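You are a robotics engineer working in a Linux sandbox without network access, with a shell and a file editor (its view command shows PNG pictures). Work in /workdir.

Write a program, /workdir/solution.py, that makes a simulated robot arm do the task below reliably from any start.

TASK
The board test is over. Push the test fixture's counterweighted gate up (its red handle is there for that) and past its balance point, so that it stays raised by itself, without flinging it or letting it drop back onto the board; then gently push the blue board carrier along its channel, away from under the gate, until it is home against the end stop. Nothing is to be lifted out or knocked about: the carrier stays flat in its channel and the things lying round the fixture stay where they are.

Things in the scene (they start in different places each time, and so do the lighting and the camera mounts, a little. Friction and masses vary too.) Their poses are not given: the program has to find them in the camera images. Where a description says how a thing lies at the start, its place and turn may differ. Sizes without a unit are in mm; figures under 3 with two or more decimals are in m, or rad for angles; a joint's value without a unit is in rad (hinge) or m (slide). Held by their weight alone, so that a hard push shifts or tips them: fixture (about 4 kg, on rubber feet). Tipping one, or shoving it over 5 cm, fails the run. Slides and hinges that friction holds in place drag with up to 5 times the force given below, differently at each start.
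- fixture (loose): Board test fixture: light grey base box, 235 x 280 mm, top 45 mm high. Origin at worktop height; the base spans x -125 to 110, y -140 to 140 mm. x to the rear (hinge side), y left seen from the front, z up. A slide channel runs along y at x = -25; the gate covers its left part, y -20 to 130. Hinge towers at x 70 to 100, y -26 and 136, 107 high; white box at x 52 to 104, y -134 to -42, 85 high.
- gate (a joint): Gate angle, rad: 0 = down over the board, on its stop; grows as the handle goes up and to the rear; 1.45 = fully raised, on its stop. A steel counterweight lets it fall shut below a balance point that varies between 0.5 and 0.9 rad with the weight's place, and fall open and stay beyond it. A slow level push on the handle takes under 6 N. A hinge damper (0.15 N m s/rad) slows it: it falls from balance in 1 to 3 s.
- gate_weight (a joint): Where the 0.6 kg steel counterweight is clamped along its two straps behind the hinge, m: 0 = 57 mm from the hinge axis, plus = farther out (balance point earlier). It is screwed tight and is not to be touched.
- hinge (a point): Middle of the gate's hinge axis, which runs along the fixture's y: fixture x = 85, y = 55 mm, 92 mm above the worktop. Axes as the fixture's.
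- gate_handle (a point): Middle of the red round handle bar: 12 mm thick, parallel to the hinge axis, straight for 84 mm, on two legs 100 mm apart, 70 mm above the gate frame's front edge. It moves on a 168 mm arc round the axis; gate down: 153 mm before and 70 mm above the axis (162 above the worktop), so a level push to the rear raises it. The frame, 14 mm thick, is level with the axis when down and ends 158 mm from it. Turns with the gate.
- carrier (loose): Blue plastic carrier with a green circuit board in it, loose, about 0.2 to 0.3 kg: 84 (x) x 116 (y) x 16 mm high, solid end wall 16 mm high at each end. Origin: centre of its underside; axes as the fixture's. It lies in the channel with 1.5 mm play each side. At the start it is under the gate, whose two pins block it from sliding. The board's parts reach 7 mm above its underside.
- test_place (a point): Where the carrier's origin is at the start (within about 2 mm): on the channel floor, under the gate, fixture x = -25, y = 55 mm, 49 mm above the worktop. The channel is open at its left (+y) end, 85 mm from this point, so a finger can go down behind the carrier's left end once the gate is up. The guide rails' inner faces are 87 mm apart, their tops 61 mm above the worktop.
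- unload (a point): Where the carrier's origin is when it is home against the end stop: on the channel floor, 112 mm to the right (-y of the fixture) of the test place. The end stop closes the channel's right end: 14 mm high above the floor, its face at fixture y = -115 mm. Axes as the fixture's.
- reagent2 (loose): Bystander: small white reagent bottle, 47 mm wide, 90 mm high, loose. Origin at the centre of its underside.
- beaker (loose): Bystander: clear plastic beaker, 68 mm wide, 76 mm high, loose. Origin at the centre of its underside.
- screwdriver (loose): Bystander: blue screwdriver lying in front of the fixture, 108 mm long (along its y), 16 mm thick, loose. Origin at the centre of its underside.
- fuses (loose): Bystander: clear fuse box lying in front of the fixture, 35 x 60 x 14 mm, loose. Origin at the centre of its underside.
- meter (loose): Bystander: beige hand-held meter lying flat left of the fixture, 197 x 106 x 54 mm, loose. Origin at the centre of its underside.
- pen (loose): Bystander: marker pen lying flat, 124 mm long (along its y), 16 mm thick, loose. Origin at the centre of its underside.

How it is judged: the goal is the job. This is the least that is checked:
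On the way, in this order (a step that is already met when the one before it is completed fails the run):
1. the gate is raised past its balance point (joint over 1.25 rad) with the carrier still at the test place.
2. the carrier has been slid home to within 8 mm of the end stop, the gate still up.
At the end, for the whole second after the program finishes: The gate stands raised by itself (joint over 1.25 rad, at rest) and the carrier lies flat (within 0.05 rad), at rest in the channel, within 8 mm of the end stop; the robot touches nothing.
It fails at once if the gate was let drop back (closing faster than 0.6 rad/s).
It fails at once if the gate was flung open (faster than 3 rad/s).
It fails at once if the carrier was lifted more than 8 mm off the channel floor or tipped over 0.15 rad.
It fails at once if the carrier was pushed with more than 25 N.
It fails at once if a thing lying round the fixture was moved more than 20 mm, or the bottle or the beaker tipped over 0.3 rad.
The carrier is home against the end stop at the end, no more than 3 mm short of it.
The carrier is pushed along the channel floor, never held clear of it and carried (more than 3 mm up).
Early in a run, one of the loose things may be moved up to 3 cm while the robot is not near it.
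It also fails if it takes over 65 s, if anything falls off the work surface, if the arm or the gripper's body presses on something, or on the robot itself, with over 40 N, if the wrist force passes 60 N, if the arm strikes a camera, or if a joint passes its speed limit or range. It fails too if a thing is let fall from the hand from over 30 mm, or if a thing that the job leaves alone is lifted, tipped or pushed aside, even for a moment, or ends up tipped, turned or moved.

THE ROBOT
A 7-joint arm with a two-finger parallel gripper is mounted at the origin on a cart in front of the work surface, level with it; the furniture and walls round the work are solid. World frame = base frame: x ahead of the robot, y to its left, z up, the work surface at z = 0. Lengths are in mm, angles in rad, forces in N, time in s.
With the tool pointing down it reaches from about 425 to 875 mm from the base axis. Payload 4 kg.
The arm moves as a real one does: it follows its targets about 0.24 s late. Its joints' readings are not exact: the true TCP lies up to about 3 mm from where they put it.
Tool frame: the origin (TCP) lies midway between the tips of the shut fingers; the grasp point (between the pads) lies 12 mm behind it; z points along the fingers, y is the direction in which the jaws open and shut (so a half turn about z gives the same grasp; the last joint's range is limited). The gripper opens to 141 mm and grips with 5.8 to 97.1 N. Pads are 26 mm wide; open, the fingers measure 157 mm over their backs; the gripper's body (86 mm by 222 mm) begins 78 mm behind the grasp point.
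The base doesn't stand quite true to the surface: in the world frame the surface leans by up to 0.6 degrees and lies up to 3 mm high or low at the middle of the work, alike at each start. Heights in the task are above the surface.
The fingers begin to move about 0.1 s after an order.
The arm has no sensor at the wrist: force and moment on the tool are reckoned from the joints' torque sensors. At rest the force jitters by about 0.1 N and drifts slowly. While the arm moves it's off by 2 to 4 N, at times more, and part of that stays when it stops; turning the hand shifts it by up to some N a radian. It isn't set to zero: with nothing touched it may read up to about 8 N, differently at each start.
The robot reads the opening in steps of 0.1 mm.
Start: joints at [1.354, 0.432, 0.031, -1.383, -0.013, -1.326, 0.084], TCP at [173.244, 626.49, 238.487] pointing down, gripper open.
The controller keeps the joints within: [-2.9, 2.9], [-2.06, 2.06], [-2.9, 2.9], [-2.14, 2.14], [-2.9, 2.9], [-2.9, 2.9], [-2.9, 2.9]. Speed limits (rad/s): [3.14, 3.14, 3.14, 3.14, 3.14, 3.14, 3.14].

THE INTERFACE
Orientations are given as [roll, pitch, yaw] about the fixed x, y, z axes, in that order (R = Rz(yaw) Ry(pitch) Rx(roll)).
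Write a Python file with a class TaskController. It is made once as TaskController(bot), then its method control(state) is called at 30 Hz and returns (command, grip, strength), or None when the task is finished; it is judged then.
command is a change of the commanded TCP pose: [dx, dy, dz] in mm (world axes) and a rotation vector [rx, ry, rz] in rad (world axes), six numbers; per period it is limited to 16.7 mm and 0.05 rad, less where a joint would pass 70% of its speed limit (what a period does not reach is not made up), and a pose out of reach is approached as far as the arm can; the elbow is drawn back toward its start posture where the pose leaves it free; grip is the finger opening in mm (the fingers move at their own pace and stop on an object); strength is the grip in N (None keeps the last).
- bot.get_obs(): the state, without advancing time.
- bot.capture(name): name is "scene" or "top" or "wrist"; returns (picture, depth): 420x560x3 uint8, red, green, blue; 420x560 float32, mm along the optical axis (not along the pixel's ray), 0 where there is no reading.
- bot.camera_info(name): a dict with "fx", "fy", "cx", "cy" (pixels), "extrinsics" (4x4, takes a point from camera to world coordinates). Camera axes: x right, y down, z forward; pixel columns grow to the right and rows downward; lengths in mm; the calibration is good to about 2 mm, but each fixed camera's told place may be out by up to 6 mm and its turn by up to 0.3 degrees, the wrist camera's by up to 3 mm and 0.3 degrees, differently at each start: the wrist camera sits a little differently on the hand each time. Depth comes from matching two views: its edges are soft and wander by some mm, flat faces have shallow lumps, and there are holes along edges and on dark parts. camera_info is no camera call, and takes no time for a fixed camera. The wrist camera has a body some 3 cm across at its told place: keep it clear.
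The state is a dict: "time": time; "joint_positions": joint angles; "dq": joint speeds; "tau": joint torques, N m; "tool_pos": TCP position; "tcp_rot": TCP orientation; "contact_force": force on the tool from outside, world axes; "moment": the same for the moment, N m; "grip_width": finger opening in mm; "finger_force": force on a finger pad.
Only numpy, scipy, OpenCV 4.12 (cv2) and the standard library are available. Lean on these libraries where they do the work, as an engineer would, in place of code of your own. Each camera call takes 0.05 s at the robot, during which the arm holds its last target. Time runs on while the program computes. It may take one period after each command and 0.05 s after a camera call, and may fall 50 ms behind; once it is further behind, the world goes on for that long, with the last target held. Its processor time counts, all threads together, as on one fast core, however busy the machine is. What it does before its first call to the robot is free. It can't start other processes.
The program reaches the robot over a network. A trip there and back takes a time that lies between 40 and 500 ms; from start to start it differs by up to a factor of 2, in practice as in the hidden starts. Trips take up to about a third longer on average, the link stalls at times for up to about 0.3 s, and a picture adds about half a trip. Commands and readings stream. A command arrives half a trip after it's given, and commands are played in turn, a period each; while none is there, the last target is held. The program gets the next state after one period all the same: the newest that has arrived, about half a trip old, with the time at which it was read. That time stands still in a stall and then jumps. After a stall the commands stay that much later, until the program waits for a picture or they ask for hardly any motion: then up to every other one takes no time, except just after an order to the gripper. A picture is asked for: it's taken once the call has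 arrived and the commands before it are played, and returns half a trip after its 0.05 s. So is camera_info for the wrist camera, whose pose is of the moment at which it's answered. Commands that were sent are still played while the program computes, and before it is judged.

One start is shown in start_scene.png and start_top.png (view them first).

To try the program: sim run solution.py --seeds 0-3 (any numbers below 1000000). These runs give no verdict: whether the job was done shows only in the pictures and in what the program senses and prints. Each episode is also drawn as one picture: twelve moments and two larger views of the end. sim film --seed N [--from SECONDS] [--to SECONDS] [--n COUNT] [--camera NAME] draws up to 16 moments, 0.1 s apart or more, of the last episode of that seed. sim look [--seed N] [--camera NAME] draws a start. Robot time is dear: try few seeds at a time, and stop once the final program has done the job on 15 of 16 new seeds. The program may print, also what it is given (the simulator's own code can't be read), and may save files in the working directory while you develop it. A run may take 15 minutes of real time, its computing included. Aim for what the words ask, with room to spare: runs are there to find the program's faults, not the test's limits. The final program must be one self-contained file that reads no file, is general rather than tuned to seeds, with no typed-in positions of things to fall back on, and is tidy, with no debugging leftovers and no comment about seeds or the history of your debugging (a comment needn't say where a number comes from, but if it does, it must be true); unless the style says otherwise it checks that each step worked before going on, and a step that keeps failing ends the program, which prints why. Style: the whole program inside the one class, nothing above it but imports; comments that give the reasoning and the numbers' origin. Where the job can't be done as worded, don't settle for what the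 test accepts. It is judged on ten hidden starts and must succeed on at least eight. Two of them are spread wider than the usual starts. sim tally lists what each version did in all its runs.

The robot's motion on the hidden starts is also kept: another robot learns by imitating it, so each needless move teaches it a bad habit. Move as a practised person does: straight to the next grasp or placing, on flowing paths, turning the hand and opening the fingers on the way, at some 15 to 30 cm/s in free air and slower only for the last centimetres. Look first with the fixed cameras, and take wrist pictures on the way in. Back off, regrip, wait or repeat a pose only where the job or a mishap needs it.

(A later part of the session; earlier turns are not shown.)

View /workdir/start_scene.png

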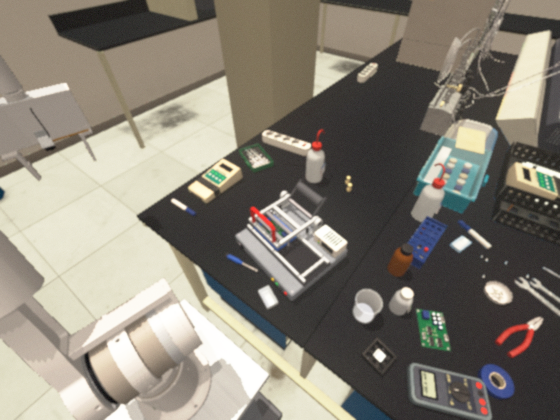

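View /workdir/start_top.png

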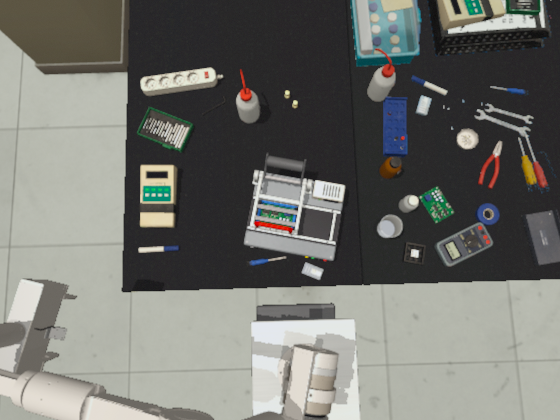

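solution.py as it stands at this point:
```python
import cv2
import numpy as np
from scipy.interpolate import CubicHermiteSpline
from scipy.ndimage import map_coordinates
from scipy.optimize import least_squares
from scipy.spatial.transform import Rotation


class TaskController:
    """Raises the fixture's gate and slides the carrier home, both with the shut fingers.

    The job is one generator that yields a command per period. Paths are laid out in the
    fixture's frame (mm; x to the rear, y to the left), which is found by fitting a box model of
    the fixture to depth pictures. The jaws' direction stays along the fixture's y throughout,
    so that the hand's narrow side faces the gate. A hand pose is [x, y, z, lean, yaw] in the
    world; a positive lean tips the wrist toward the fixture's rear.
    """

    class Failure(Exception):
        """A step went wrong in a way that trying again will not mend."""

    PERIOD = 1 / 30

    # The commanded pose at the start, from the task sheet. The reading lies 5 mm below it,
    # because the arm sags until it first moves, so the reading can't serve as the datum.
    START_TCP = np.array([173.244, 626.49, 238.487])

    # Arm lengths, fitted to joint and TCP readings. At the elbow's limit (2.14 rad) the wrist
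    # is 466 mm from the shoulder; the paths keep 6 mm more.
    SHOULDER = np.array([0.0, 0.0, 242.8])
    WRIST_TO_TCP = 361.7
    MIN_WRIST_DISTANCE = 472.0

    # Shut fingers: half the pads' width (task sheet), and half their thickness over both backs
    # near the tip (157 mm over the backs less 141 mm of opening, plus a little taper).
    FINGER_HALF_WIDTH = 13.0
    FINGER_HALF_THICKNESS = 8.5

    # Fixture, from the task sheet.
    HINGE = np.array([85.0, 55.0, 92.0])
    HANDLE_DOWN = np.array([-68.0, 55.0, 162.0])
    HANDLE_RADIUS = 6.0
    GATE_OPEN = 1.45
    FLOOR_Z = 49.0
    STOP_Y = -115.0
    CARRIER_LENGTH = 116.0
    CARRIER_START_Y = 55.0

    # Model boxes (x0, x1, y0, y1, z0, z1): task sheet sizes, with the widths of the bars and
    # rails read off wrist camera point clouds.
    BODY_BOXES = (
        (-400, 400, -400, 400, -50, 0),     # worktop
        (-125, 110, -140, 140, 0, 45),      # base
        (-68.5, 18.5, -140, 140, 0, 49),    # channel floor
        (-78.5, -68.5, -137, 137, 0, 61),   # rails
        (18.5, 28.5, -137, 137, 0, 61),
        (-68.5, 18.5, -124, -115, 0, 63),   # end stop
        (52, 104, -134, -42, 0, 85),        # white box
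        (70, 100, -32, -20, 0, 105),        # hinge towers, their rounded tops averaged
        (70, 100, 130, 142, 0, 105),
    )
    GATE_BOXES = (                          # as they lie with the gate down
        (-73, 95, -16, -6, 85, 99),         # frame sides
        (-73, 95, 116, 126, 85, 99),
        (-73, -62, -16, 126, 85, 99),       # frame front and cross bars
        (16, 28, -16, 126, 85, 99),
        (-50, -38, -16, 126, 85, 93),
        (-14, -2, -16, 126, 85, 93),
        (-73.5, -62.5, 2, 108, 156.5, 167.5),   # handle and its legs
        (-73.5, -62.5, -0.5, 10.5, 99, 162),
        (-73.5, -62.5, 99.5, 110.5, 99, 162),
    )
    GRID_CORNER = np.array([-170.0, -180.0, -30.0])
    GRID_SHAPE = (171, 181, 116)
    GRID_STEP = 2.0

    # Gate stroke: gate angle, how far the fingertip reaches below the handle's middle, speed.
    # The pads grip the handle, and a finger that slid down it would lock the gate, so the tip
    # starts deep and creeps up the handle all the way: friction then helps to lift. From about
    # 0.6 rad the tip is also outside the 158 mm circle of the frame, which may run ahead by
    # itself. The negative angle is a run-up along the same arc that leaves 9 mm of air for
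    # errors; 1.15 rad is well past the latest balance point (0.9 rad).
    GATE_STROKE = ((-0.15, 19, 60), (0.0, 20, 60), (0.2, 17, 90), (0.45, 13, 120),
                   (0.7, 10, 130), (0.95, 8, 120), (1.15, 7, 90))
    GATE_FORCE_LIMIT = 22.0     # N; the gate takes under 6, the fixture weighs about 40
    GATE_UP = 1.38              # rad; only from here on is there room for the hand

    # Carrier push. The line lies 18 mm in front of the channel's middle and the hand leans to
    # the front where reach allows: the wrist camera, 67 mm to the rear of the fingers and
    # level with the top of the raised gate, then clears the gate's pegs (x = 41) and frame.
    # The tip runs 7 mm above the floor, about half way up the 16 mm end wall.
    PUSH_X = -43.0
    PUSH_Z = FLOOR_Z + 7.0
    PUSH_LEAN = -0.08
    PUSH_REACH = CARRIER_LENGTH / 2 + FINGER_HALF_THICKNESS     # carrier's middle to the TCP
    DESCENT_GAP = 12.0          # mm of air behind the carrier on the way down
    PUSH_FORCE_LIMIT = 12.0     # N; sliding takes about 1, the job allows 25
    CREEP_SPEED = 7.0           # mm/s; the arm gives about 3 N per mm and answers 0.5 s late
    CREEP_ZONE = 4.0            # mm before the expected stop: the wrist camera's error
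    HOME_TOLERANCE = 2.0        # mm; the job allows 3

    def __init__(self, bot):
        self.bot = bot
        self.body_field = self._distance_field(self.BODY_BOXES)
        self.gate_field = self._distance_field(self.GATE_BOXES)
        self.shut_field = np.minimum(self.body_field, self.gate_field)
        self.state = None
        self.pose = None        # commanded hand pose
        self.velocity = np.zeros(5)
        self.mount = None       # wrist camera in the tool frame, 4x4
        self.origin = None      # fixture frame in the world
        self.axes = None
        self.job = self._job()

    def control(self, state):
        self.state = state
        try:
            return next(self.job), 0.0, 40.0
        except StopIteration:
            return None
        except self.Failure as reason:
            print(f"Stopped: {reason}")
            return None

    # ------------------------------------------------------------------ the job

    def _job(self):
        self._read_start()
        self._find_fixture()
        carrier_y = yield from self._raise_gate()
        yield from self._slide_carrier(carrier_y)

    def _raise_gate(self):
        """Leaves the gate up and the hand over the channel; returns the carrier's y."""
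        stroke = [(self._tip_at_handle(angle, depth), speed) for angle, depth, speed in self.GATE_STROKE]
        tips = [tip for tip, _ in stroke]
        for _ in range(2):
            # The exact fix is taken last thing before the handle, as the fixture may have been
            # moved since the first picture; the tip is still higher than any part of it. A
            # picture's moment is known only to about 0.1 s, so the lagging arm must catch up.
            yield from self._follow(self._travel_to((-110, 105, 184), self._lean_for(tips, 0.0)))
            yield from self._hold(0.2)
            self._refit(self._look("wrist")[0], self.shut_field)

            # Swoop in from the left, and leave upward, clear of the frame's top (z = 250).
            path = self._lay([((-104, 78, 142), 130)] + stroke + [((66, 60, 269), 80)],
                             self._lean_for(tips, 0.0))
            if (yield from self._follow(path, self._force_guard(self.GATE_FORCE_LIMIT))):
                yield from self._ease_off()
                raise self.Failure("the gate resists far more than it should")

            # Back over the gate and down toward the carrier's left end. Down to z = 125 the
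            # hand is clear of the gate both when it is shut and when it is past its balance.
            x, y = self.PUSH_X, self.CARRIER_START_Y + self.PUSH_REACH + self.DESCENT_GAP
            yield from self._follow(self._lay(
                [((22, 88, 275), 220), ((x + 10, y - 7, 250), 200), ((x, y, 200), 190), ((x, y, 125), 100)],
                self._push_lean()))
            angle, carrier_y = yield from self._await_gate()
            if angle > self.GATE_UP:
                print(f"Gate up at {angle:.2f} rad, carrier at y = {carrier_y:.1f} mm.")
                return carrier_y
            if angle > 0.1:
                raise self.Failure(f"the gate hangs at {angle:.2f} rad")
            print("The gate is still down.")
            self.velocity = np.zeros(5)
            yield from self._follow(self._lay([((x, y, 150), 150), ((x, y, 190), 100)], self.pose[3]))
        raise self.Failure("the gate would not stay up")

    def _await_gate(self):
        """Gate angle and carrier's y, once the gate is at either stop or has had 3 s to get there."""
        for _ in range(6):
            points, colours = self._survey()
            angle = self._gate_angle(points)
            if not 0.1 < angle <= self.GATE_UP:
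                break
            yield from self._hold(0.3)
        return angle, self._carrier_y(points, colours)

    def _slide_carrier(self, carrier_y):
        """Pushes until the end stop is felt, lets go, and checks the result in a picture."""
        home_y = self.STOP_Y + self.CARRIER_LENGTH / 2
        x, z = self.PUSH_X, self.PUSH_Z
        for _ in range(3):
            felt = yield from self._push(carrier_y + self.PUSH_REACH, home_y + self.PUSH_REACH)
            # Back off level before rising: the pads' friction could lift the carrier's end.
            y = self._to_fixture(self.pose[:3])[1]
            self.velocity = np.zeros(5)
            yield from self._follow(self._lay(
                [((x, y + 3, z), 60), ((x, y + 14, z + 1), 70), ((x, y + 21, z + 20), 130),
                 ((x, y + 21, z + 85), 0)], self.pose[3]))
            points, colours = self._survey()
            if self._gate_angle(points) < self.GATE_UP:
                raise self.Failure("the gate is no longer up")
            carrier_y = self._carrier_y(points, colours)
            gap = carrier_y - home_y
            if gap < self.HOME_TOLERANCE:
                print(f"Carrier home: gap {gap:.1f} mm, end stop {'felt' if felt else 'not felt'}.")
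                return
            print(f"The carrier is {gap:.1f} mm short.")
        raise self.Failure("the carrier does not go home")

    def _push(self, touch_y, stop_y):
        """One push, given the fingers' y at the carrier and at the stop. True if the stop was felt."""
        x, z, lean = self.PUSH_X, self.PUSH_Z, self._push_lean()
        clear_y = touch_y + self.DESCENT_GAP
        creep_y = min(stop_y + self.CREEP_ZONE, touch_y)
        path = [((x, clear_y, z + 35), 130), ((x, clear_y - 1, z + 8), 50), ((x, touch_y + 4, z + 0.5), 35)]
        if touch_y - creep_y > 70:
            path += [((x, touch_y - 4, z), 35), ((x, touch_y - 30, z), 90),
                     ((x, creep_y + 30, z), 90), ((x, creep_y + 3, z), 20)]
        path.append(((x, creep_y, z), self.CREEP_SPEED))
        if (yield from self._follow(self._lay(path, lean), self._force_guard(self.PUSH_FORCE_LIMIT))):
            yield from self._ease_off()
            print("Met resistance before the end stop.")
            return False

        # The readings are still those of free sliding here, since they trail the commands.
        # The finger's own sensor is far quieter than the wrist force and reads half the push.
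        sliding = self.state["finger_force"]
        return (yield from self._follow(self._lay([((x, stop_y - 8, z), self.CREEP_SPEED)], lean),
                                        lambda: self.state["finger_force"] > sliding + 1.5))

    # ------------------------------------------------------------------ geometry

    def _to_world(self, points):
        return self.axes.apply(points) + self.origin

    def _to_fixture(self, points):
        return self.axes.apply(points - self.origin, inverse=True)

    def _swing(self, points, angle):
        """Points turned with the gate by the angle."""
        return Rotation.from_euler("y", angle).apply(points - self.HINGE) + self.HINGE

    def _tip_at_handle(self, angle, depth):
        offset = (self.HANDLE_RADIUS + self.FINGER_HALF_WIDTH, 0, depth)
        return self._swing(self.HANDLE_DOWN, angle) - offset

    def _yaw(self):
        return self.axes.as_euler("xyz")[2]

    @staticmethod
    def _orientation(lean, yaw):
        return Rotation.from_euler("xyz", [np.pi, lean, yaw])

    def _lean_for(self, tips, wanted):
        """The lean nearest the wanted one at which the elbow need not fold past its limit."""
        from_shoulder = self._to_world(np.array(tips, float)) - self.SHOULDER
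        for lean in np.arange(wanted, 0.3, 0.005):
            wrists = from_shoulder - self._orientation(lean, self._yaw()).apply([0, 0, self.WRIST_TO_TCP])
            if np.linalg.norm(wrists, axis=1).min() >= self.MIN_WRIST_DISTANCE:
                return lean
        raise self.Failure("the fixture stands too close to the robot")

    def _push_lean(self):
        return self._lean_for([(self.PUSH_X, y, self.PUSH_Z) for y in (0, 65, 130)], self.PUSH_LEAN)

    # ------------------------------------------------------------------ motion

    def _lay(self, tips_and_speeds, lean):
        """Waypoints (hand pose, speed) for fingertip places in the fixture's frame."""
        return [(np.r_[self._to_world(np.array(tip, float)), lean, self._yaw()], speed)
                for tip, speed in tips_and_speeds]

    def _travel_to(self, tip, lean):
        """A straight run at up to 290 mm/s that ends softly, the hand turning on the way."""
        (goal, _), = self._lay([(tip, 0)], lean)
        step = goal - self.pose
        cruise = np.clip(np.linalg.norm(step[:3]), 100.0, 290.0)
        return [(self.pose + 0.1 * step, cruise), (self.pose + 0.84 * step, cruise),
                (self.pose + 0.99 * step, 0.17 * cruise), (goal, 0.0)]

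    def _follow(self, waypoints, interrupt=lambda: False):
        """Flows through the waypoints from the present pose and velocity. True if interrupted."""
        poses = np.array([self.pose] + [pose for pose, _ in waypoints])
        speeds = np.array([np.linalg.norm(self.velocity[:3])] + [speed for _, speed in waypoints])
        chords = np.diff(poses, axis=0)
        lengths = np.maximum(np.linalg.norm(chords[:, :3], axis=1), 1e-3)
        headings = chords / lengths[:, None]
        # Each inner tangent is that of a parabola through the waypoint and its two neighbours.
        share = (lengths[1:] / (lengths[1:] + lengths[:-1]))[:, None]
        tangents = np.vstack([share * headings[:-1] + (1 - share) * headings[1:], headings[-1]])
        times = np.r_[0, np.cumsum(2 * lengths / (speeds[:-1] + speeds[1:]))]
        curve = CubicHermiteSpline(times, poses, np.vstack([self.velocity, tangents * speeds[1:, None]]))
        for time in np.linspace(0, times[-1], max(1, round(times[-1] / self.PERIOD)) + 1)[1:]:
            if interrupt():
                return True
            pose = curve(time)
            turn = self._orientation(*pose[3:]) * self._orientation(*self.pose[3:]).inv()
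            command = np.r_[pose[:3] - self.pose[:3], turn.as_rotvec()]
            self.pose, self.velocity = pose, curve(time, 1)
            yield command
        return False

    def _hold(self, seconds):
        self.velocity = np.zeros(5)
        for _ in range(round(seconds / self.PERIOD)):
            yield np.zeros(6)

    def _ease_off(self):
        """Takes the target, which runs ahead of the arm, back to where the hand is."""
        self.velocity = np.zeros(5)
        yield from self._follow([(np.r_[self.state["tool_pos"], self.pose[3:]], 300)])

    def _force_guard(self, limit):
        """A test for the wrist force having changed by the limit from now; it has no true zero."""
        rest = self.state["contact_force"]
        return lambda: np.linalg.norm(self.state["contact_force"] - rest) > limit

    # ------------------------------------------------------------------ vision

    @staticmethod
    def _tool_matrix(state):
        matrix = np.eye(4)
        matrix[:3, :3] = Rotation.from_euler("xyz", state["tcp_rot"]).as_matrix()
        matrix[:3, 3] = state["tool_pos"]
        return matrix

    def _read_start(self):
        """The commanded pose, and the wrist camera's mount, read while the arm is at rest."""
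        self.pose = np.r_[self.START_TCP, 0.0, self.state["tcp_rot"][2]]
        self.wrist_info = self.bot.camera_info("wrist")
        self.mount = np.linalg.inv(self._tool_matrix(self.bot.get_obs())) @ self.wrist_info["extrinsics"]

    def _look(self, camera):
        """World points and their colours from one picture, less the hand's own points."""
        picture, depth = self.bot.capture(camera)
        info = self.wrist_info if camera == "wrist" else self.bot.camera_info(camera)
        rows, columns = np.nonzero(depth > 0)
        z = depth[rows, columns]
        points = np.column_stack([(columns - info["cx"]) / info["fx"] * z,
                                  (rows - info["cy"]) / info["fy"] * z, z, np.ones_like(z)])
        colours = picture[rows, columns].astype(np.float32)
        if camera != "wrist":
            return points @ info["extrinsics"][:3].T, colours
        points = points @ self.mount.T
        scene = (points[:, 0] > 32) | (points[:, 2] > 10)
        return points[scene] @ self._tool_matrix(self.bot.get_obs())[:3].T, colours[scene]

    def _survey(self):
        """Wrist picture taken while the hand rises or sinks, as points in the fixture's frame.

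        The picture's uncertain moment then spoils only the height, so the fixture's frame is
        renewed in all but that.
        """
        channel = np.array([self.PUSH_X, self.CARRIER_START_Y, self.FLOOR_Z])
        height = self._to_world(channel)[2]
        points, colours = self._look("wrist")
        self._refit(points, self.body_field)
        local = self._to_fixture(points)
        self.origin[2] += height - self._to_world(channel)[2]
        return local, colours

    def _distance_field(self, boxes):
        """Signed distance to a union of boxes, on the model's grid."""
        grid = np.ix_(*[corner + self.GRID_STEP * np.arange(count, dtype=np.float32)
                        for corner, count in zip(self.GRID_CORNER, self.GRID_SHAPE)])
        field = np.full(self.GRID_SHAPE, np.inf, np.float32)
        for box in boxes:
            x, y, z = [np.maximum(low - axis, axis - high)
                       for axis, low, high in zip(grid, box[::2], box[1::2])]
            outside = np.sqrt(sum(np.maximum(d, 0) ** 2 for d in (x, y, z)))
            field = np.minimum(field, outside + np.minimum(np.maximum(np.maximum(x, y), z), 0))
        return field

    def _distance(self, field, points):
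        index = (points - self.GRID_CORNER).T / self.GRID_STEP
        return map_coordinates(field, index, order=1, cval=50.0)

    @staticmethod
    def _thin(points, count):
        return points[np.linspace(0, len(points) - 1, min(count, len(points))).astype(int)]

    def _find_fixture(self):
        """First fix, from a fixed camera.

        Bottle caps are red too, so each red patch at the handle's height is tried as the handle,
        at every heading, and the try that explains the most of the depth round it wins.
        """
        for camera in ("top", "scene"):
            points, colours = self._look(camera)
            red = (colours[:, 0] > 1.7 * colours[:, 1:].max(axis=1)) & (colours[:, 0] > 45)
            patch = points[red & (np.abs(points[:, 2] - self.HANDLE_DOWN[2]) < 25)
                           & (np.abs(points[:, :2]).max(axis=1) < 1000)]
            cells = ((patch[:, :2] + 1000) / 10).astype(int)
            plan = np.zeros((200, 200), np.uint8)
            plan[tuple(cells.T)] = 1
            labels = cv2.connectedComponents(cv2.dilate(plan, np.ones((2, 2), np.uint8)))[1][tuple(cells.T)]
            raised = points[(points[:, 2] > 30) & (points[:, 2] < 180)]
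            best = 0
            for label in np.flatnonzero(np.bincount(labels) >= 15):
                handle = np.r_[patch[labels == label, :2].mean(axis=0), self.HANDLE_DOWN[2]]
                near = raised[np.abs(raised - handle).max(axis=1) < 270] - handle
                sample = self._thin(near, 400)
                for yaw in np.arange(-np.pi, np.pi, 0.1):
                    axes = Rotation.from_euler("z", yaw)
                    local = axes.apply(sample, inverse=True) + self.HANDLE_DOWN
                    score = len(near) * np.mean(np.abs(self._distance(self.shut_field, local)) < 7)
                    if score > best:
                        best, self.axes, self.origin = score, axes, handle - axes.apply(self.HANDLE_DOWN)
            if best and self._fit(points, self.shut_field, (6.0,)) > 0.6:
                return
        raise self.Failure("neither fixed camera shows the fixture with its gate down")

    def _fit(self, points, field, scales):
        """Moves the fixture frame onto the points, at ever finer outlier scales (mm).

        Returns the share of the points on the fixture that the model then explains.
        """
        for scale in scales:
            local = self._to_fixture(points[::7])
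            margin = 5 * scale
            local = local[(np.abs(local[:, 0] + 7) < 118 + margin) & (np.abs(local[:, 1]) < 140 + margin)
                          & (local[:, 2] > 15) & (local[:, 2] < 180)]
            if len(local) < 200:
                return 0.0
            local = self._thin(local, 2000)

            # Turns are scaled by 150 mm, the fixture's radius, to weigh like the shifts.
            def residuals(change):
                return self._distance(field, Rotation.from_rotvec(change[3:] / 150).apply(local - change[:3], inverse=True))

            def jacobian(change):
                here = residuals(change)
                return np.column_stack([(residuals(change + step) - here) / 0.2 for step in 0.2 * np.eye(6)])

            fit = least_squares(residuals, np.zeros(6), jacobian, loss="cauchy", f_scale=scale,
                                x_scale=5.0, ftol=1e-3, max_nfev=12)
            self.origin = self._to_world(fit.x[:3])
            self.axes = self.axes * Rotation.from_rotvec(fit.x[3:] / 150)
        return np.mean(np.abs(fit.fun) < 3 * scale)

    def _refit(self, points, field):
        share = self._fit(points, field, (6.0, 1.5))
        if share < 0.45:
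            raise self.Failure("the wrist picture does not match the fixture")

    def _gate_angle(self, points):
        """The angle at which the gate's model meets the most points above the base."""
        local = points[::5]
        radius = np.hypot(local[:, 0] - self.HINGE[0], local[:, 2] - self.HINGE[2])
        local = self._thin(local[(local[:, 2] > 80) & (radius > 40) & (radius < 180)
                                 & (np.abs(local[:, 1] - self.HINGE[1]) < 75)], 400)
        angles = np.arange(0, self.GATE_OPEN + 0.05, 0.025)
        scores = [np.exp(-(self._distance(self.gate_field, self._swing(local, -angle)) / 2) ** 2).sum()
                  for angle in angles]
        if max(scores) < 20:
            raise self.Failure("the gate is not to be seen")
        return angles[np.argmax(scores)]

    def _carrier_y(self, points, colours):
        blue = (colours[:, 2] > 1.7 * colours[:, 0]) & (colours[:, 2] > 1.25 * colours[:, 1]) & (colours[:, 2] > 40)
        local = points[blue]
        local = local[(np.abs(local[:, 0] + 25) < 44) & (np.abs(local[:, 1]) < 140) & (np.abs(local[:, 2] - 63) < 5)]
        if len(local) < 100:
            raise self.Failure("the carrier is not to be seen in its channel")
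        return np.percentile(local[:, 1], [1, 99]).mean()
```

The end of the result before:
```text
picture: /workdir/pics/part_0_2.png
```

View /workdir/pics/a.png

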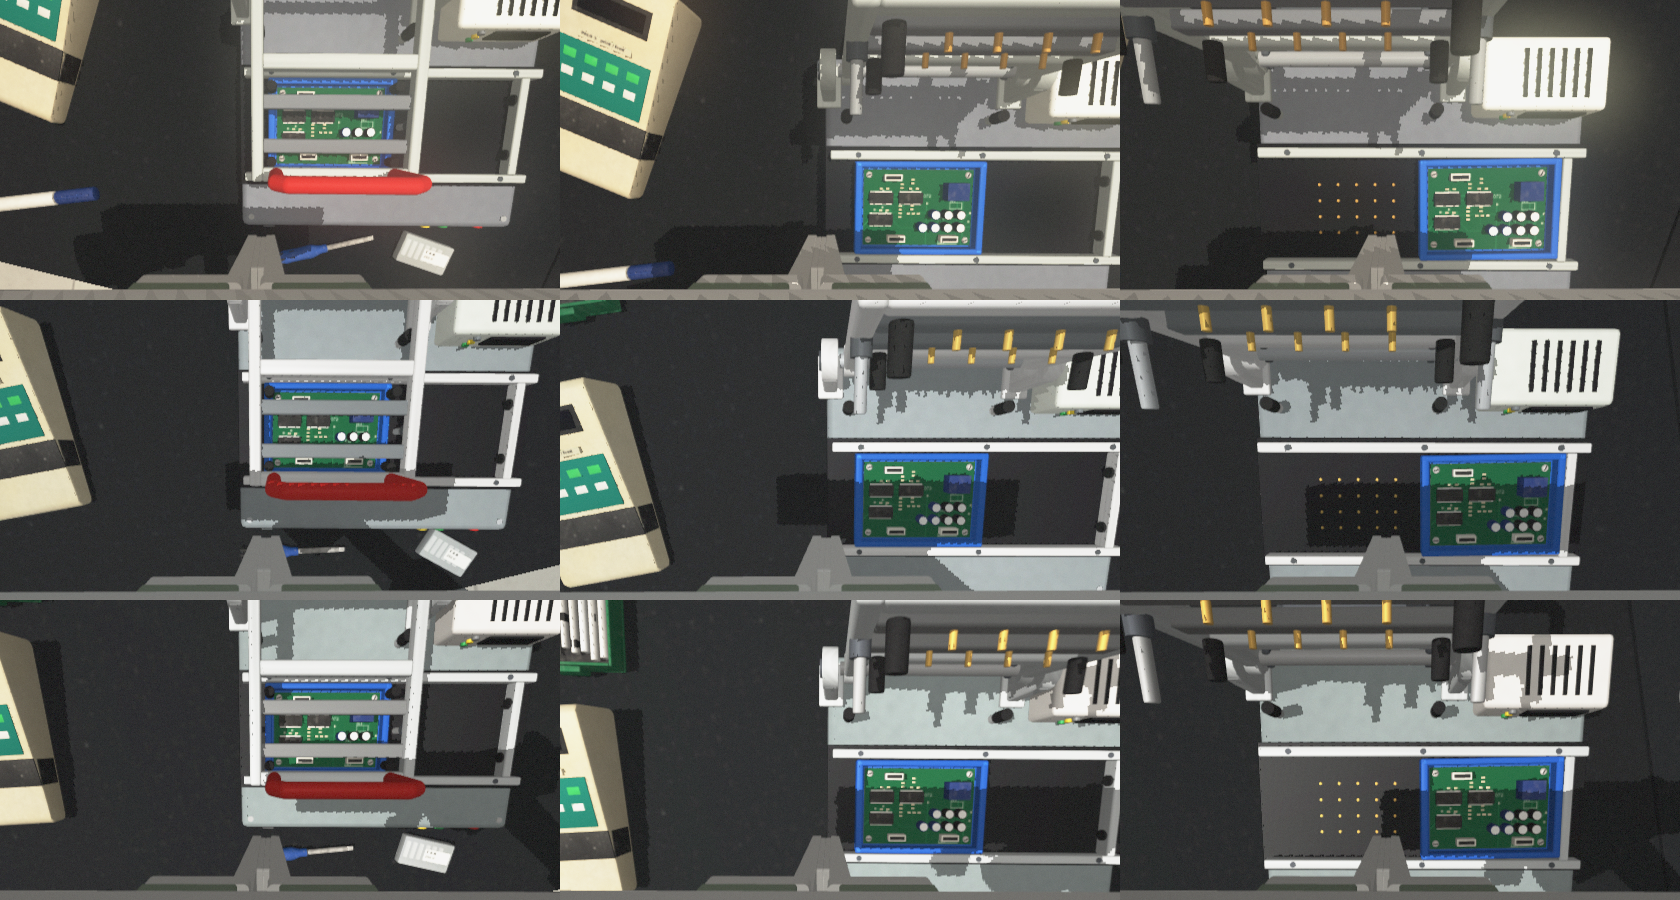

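```bash
cd /workdir; python3 - <<'E'
s=open('solution.py').read()
a=s.index("    # Gate stroke:"); b=s.index("    GATE_FORCE_LIMIT")
s=s[:a]+'''    # Gate stroke: gate angle, how far the fingertip reaches below the handle's middle, speed.
    # The pads grip the handle, and a finger that slid down it would lock the gate, so the tip
    # starts deep and creeps up the handle all the way: friction then helps to lift. The depths
    # also keep the tip some 5 mm outside the 158 mm circle of the frame, which runs ahead by
    # itself after the balance point. The negative angle is a run-up along the same arc that
    # leaves 9 mm of air for errors; 1.12 rad is well past the latest balance point (0.9 rad).
    GATE_STROKE = ((-0.15, 19, 70), (0.0, 20, 65), (0.2, 17, 95), (0.45, 13, 125),
                   (0.7, 9, 135), (0.95, 6.5, 130), (1.07, 3.5, 110), (1.12, -2, 90))
'''+s[b:]
s=s.replace("self._lay([((-104, 78, 142), 130)] + stroke + [((66, 60, 269), 80)],","self._lay([((-109, 101, 176), 120), ((-104, 78, 142), 150)] + stroke + [((59, 61, 272), 100)],")
s=s.replace('''[((x, y + 3, z), 60), ((x, y + 14, z + 1), 70), ((x, y + 21, z + 20), 130),
                 ((x, y + 21, z + 85), 0)]''','''[((x, y + 3, z), 60), ((x, y + 14, z + 1), 70), ((x, y + 21, z + 20), 150),
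                 ((x, y + 21, z + 60), 150), ((x, y + 21, z + 85), 0)]''')
open('solution.py','w').write(s)
E
cat > off2.py <<'E'
import pickle,glob,time,numpy as np,sys
from solution import TaskController as T, Rotation
np.set_printoptions(precision=1,suppress=True,linewidth=200)
class B:
    def capture(s,n): return s.p[1]
    def get_obs(s): return s.p[2]
b=B(); c=T(b); rng=np.random.default_rng(0)
for f in sorted(glob.glob('data/r_*'))[-int(sys.argv[1]):]:
    log,pics,fits,c.mount,c.wrist_info=pickle.load(open(f,'rb'))
    for k,field in ((1,c.shut_field),(2,c.body_field)):
      b.p=pics[k]; P=c._look('wrist')[0]; _,o,r=fits[k]
      for mag in (15,30,45):
        e=[];t=time.process_time()
        for a in np.arange(12)*np.pi/6:
            c.origin=o+[mag*np.cos(a),mag*np.sin(a),rng.uniform(-8,8)]; c.axes=Rotation.from_rotvec(r)*Rotation.from_rotvec(rng.uniform(-1,1,3)*[.02,.02,.1])
            try: c._refit(P,field); e.append(np.linalg.norm(c.origin-o))
            except T.Failure: e.append(-1)
        print(k,mag,np.array(e),round((time.process_time()-t)/12,3))
E
OMP_NUM_THREADS=1 python3 off2.py 3
```

```text
1 15 [0.  0.1 0.1 0.1 0.1 0.  0.  0.  0.  0.  0.  0. ] 0.024
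1 30 [0.1 0.1 0.1 0.  0.  0.  0.  0.  0.  0.  0.1 0.1] 0.03
1 45 [0.1 0.1 0.  0.  0.  0.1 0.1 0.1 0.1 0.1 0.1 0.1] 0.033
2 15 [0.3 0.1 0.  0.1 7.7 0.2 0.  0.1 0.  0.1 0.1 0.2] 0.049
2 30 [0.3 0.1 0.1 0.4 0.2 0.1 0.1 0.1 0.2 0.  0.  0.4] 0.052
2 45 [0.1 7.9 0.2 0.2 0.  0.3 0.3 0.4 0.4 0.1 0.1 0. ] 0.041
1 15 [0.  0.  0.  0.  0.  0.1 0.  0.1 0.  0.  0.  0. ] 0.043
1 30 [0.1 0.1 0.1 0.  0.2 0.  0.  0.  0.  0.  0.  0. ] 0.049
1 45 [0.1 0.1 0.1 0.1 0.2 0.1 0.1 0.  0.  0.  0.  0. ] 0.047
2 15 [0.1 0.1 0.  0.1 0.1 0.  0.  0.  0.1 0.1 0.1 0.1] 0.038
2 30 [0.3 0.  0.1 0.1 0.  0.  0.1 0.1 0.  0.1 0.1 0.1] 0.041
2 45 [0.1 0.1 0.1 0.1 0.  0.2 0.2 0.  0.1 0.1 0.1 0.2] 0.039
1 15 [0.2 0.  0.  0.  0.  0.  0.2 0.1 0.2 0.  0.  0. ] 0.025
1 30 [0.1 0.  0.2 0.  0.2 0.  0.2 0.2 0.  0.  0.  0. ] 0.03
1 45 [0.1 0.  0.2 0.  0.  0.1 0.1 0.1 0.  0.  0.1 0.2] 0.035
2 15 [0.1 0.  0.1 6.9 0.1 0.  0.  0.  0.1 0.  0.1 0.1] 0.031
2 30 [0.3 0.  0.2 6.9 0.1 0.  0.  0.1 0.1 0.  0.  0. ] 0.034
2 45 [0.3 7.  0.1 0.2 0.4 0.3 0.3 0.3 0.1 0.1 0.2 0.2] 0.045
```

```bash
cd /workdir; cat > off3.py <<'E'
exec(open('off2.py').read().split('for f in')[0])
np.set_printoptions(precision=3)
for f in sorted(glob.glob('data/r_*'))[-3:]:
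    log,pics,fits,c.mount,c.wrist_info=pickle.load(open(f,'rb'))
    for k in (2,3):
      b.p=pics[k]; P=c._look('wrist')[0]; _,o,r=fits[k]
      for sc in ((6,),(6,1.5),(6,1.5,1.5),(6,3,1.5)):
        e=[]
        for a in np.arange(24)*np.pi/12:
            c.origin=o+[15*np.cos(a),15*np.sin(a),rng.uniform(0,20)]; c.axes=Rotation.from_rotvec(r)*Rotation.from_rotvec(rng.uniform(-1,1,3)*[.01,.01,.05])
            sh=c._fit(P,c.body_field,sc); e.append(np.r_[Rotation.from_rotvec(r).inv().apply(c.origin-o),sh])
        e=np.array(e); print(k,sc,e.min(0),e.max(0))
E
OMP_NUM_THREADS=1 python3 off3.py
```

```text
2 (6,) [-1.453  0.599  1.115  0.864] [-0.29   3.82   1.382  0.915]
2 (6, 1.5) [-0.219 -0.351 -0.013  0.719] [-0.003  0.115  0.049  0.727]
2 (6, 1.5, 1.5) [-0.023 -0.145 -0.021  0.722] [ 0.004 -0.077 -0.02   0.723]
2 (6, 3, 1.5) [-0.043 -0.157 -0.022  0.723] [0.104 0.008 0.014 0.725]
3 (6,) [-1.833 -2.935  1.353  0.791] [-0.51   2.531  1.718  0.875]
3 (6, 1.5) [-0.149 -1.649 -0.058  0.697] [0.112 3.436 0.032 0.711]
3 (6, 1.5, 1.5) [-0.184 -1.366 -0.054  0.701] [0.024 2.694 0.043 0.712]
3 (6, 3, 1.5) [-0.081 -1.658 -0.062  0.696] [0.046 3.515 0.021 0.714]
2 (6,) [-1.445  0.411  1.009  0.875] [-0.262  1.336  1.207  0.925]
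2 (6, 1.5) [-0.08  -0.243 -0.042  0.731] [0.027 0.001 0.021 0.736]
2 (6, 1.5, 1.5) [-0.114 -0.13  -0.027  0.711] [ 0.021  8.046 -0.011  0.735]
2 (6, 3, 1.5) [-0.05  -0.142 -0.001  0.733] [0.144 0.126 0.023 0.734]
3 (6,) [-1.272 -2.543  1.109  0.824] [-0.334  1.982  1.269  0.904]
3 (6, 1.5) [-0.071 -1.434 -0.037  0.716] [0.121 1.209 0.037 0.731]
3 (6, 1.5, 1.5) [-0.047 -1.626 -0.04   0.72 ] [ 0.05  -0.918  0.014  0.723]
3 (6, 3, 1.5) [-0.048 -1.601 -0.043  0.716] [0.123 1.086 0.029 0.73 ]
2 (6,) [-2.077  0.517  1.109  0.861] [-0.176  9.047  1.425  0.916]
2 (6, 1.5) [-0.156 -0.264 -0.013  0.697] [0.112 6.907 0.068 0.722]
2 (6, 1.5, 1.5) [-0.044 -0.169 -0.002  0.699] [0.087 6.829 0.046 0.719]
2 (6, 3, 1.5) [-0.081 -0.331 -0.02   0.718] [0.008 0.004 0.052 0.724]
3 (6,) [-1.725 -0.875  1.242  0.805] [-0.511  3.236  1.473  0.888]
3 (6, 1.5) [-0.101 -0.612 -0.029  0.704] [0.101 2.158 0.037 0.718]
3 (6, 1.5, 1.5) [-0.069 -0.109 -0.02   0.708] [0.161 1.895 0.028 0.713]
3 (6, 3, 1.5) [-0.084 -0.254 -0.043  0.706] [0.021 0.852 0.023 0.713]
```

```bash
cd /workdir; python3 - <<'E'
s=open('solution.py').read()
s=s.replace('''            local = self._to_fixture(points[::7])
''','''            local = self._to_fixture(points[::5])
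''').replace('''            local = self._thin(local, 2000)
''','''            # Most points lie on level faces and say nothing about x and y, so those by the
            # upright faces get half of the sample.
            here = self._distance(field, local)
            upright = (self._distance(field, local + [0, 0, 1]) - here < 0.5) & (np.abs(here) < 3 * scale)
            sample = np.vstack([self._thin(local[upright], 700), self._thin(local[~upright], 700)])
''').replace("apply(local - change[:3], inverse=True))","apply(sample - change[:3], inverse=True))").replace("ftol=1e-3, max_nfev=12","ftol=1e-4, max_nfev=15")
s=s.replace("return np.mean(np.abs(fit.fun) < 3 * scale)","return np.mean(np.abs(here) < 3 * scale)")
open('try.py','w').write(s)
E
sed -i 's/^exec(open(.off2.py.).read()/exec(open("off2.py").read().replace("from solution","from tr")/' off3.py; mv try.py tr.py; sed -i 's/for k in (2,3)/for k in (1,2,3)/; s/c._fit(P,c.body_field,sc)/c._fit(P,c.body_field if k>1 else c.shut_field,sc)/; s/((6,),(6,1.5),(6,1.5,1.5),(6,3,1.5))/((6,1.5),(6,3,1.5))/; s/        e=\[\]/        e=[];t=time.process_time()/; s/e.max(0))/e.max(0),round((time.process_time()-t)\/24,3))/' off3.py; OMP_NUM_THREADS=1 python3 off3.py
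```

```text
1 (6, 1.5) [-0.231 -0.078 -0.136  0.863] [ 0.059  0.14  -0.002  0.866] 0.032
1 (6, 3, 1.5) [-0.183 -0.082 -0.092  0.861] [-0.021  0.19   0.023  0.862] 0.042
2 (6, 1.5) [-0.342 -0.301 -0.162  0.737] [ 0.463 -0.069  0.064  0.79 ] 0.057
2 (6, 3, 1.5) [-0.115 -0.226 -0.079  0.726] [ 0.058 -0.058  0.089  0.74 ] 0.046
3 (6, 1.5) [-0.05  -2.098 -0.176  0.717] [0.302 1.343 0.014 0.771] 0.037
3 (6, 3, 1.5) [-0.13  -1.842 -0.137  0.707] [ 0.149 -1.09   0.059  0.724] 0.053
1 (6, 1.5) [-0.109 -0.047 -0.049  0.865] [0.079 0.243 0.047 0.868] 0.035
1 (6, 3, 1.5) [-0.112 -0.005 -0.063  0.863] [0.067 0.268 0.082 0.864] 0.041
2 (6, 1.5) [-0.398 -0.537 -0.147  0.744] [ 0.303 -0.169  0.051  0.792] 0.036
2 (6, 3, 1.5) [-0.132 -0.418 -0.069  0.734] [ 0.048 -0.134  0.102  0.745] 0.057
3 (6, 1.5) [-0.071 -2.598 -0.202  0.732] [ 0.264  0.963 -0.026  0.769] 0.046
3 (6, 3, 1.5) [ 0.011 -2.175 -0.128  0.724] [ 0.15  -1.166  0.034  0.739] 0.049
1 (6, 1.5) [-0.055 -0.247 -0.161  0.867] [ 0.338  0.017 -0.021  0.87 ] 0.036
1 (6, 3, 1.5) [ 0.109 -0.166 -0.17   0.865] [ 0.345  0.032 -0.05   0.865] 0.04
2 (6, 1.5) [-0.372 -0.499 -0.125  0.733] [ 0.183 -0.231  0.074  0.784] 0.034
2 (6, 3, 1.5) [-0.265 -0.415 -0.055  0.724] [-0.073 -0.216  0.114  0.735] 0.043
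3 (6, 1.5) [-0.187 -0.894 -0.122  0.725] [0.134 1.979 0.02  0.767] 0.035
3 (6, 3, 1.5) [-0.145 -0.264 -0.12   0.713] [0.093 1.054 0.062 0.753] 0.055
```

```bash
cd /workdir; sed 's/(6.0, 1.5))/(6.0, 3.0, 1.5))/' tr.py > solution.py; cat solution.py dbg_tail.py > dev.py; sim run dev.py --seeds 16-19; cat > summ.py <<'E'
import pickle,sys,glob,numpy as np
np.set_printoptions(precision=1,suppress=True,linewidth=200)
for f in sorted(glob.glob('data/r_*'))[-int(sys.argv[1]):]:
    log,pics,fits,_,_=pickle.load(open(f,'rb'))
    A=np.array([l[3] for l in log]); F=np.array([l[0]['finger_force'] for l in log]); q=np.array([l[0]['joint_positions'][3] for l in log])
    i1,i2=pics[1][3],pics[2][3]
    g=np.arange(i1,i2); c=g[F[g]>0.02]; 
    p=np.arange(i2,len(log)); pc=p[F[p]>0.02]
    print(f[-10:],'gate first',A[c[0]],'last',A[c[-1]],'max %.1f'%F[g].max(),'at',A[g[F[g].argmax()]],'| push first',A[pc[0]],'zmin %.1f ymin %.1f slide %.2f max %.1f'%(A[p,2].min(),A[p,1].min(),np.median(F[pc]),F[p].max()),'q4 %.3f lean %.3f'%(q.min(),log[-1][1][3]))
E
python3 summ.py 4
sed 's/PUSH_LEAN = -0.08/PUSH_LEAN = 0.07/' dev.py > stress.py; sim run stress.py --seeds 5 --film; python3 summ.py 1
```

```text
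seed 16: ran (14.88 s, 0.29 s of it while the program computed)
  peaks (forces smoothed over 0.04 s; joint_speed as a share of its limit): {'wrist_N': 8.16, 'joint_speed': 0.13}
  printed:
    fit t=0.00 [506.7  98.6   1.3] [-0.006 -0.011 -0.089] 0.93
    fit t=2.67 [502.2 101.7  -1.4] [-0.007  0.002 -0.096] 0.86
    fit t=7.48 [501.9 103.2 -12.8] [-0.006  0.003 -0.091] 0.73
    Gate up at 1.45 rad, carrier at y = 52.4 mm.
    fit t=13.12 [502.9 103.3   6.3] [-0.007  0.004 -0.093] 0.71
    Carrier home: gap 0.4 mm, end stop felt.
    data/r_1799215222849492.pkl
seed 17: ran (15.12 s, 0.2 s of it while the program computed)
  peaks (forces smoothed over 0.04 s; joint_speed as a share of its limit): {'wrist_N': 8.18, 'joint_speed': 0.15}
  printed:
    fit t=0.00 [487.9  -9.8   1.9] [ 0.002 -0.005 -0.064] 0.93
    fit t=3.12 [ 4.907e+02 -1.580e+01  2.000e-01] [-0.008 -0.002 -0.088] 0.85
    fit t=8.03 [489.5 -13.9 -12.2] [-0.006  0.003 -0.081] 0.76
    Gate up at 1.45 rad, carrier at y = 53.9 mm.
    fit t=13.44 [490.4 -13.1   7.6] [-0.009  0.005 -0.085] 0.72
    Carrier home: gap -0.7 mm, end stop felt.
    data/r_1799215222662713.pkl
seed 18: ran (14.57 s, 0.34 s of it while the program computed)
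  peaks (forces smoothed over 0.04 s; joint_speed as a share of its limit): {'wrist_N': 7.0, 'joint_speed': 0.15}
  printed:
    fit t=0.00 [476.2  42.7 -10. ] [ 0.012 -0.006 -0.24 ] 0.93
    fit t=2.80 [465.7  33.2  -0.8] [-0.007 -0.002 -0.246] 0.86
    fit t=7.76 [465.4  35.2 -11.8] [-0.005  0.    -0.239] 0.75
    Gate up at 1.45 rad, carrier at y = 55.2 mm.
    fit t=12.96 [466.1  35.4   6.4] [-0.008  0.002 -0.244] 0.75
    Carrier home: gap -0.5 mm, end stop felt.
    data/r_1799215224511801.pkl
seed 19: ran (15.1 s, 0.18 s of it while the program computed)
  peaks (forces smoothed over 0.04 s; joint_speed as a share of its limit): {'wrist_N': 8.32, 'joint_speed': 0.15}
  printed:
    fit t=0.00 [549.1  41.5  -1.7] [ 0.013 -0.012 -0.254] 0.93
    fit t=3.00 [541.7  34.1  -3.3] [-0.007 -0.005 -0.258] 0.86
    fit t=7.85 [541.   35.7 -13.2] [-0.003 -0.003 -0.255] 0.73
    Gate up at 1.45 rad, carrier at y = 55.7 mm.
    fit t=13.43 [541.6  36.3   3.7] [-0.007 -0.    -0.257] 0.7
    Carrier home: gap -0.6 mm, end stop felt.
    data/r_1799215224794942.pkl
seed 16 drawn, picture: /workdir/pics/film_29_16.png
seed 17 drawn, picture: /workdir/pics/film_29_17.png
seed 18 drawn, picture: /workdir/pics/film_29_18.png
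seed 19 drawn, picture: /workdir/pics/film_29_19.png
4 run
662713.pkl gate first [-90.   54.8 134.6] last [ 31.5  54.8 249.5] max 1.6 at [-82.3  54.7 154.8] | push first [-43.3 119.6  56.3] zmin 54.5 ymin 8.3 slide 0.29 max 4.0 q4 -2.072 lean -0.020
849492.pkl gate first [-85.3  54.  144.6] last [ 38.6  56.8 253. ] max 1.8 at [-64.9  54.3 181.2] | push first [-43.8 117.2  55.1] zmin 54.3 ymin 7.5 slide 0.28 max 4.1 q4 -2.079 lean -0.080
511801.pkl gate first [-86.1  55.  143.7] last [ 49.   54.8 255.9] max 3.3 at [-67.5  54.9 180.8] | push first [-43.5 121.2  55.7] zmin 54.2 ymin 9.4 slide 0.24 max 3.5 q4 -2.072 lean 0.040
794942.pkl gate first [-87.3  54.7 142.1] last [ 48.1  56.6 257. ] max 1.3 at [-76.7  55.4 163.9] | push first [-44.  119.5  54.4] zmin 54.1 ymin 7.0 slide 0.46 max 4.1 q4 -2.020 lean -0.080
seed 5: ran (14.87 s, 0.11 s of it while the program computed)
  peaks (forces smoothed over 0.04 s; joint_speed as a share of its limit): {'wrist_N': 7.6, 'joint_speed': 0.13}
  printed:
    fit t=0.00 [569.9  51.6  -3.3] [ 0.013 -0.006 -0.124] 0.93
    fit t=3.16 [568.8  48.8  -3.8] [-0.008 -0.    -0.131] 0.86
    fit t=7.90 [567.7  50.8 -10.4] [-0.002  0.002 -0.125] 0.75
    Gate up at 1.45 rad, carrier at y = 54.1 mm.
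    fit t=13.13 [568.   50.2   2.9] [-0.007  0.004 -0.13 ] 0.75
    Carrier home: gap -0.0 mm, end stop felt.
    data/r_1799215256806722.pkl
seed 5 drawn, picture: /workdir/pics/film_30_5.png
1 run
806722.pkl gate first [-89.9  54.4 137.4] last [ 31.9  57.  251.5] max 0.9 at [-84.2  54.7 149.7] | push first [-43.  119.9  56.2] zmin 53.9 ymin 9.2 slide 0.36 max 3.7 q4 -1.876 lean 0.070
```

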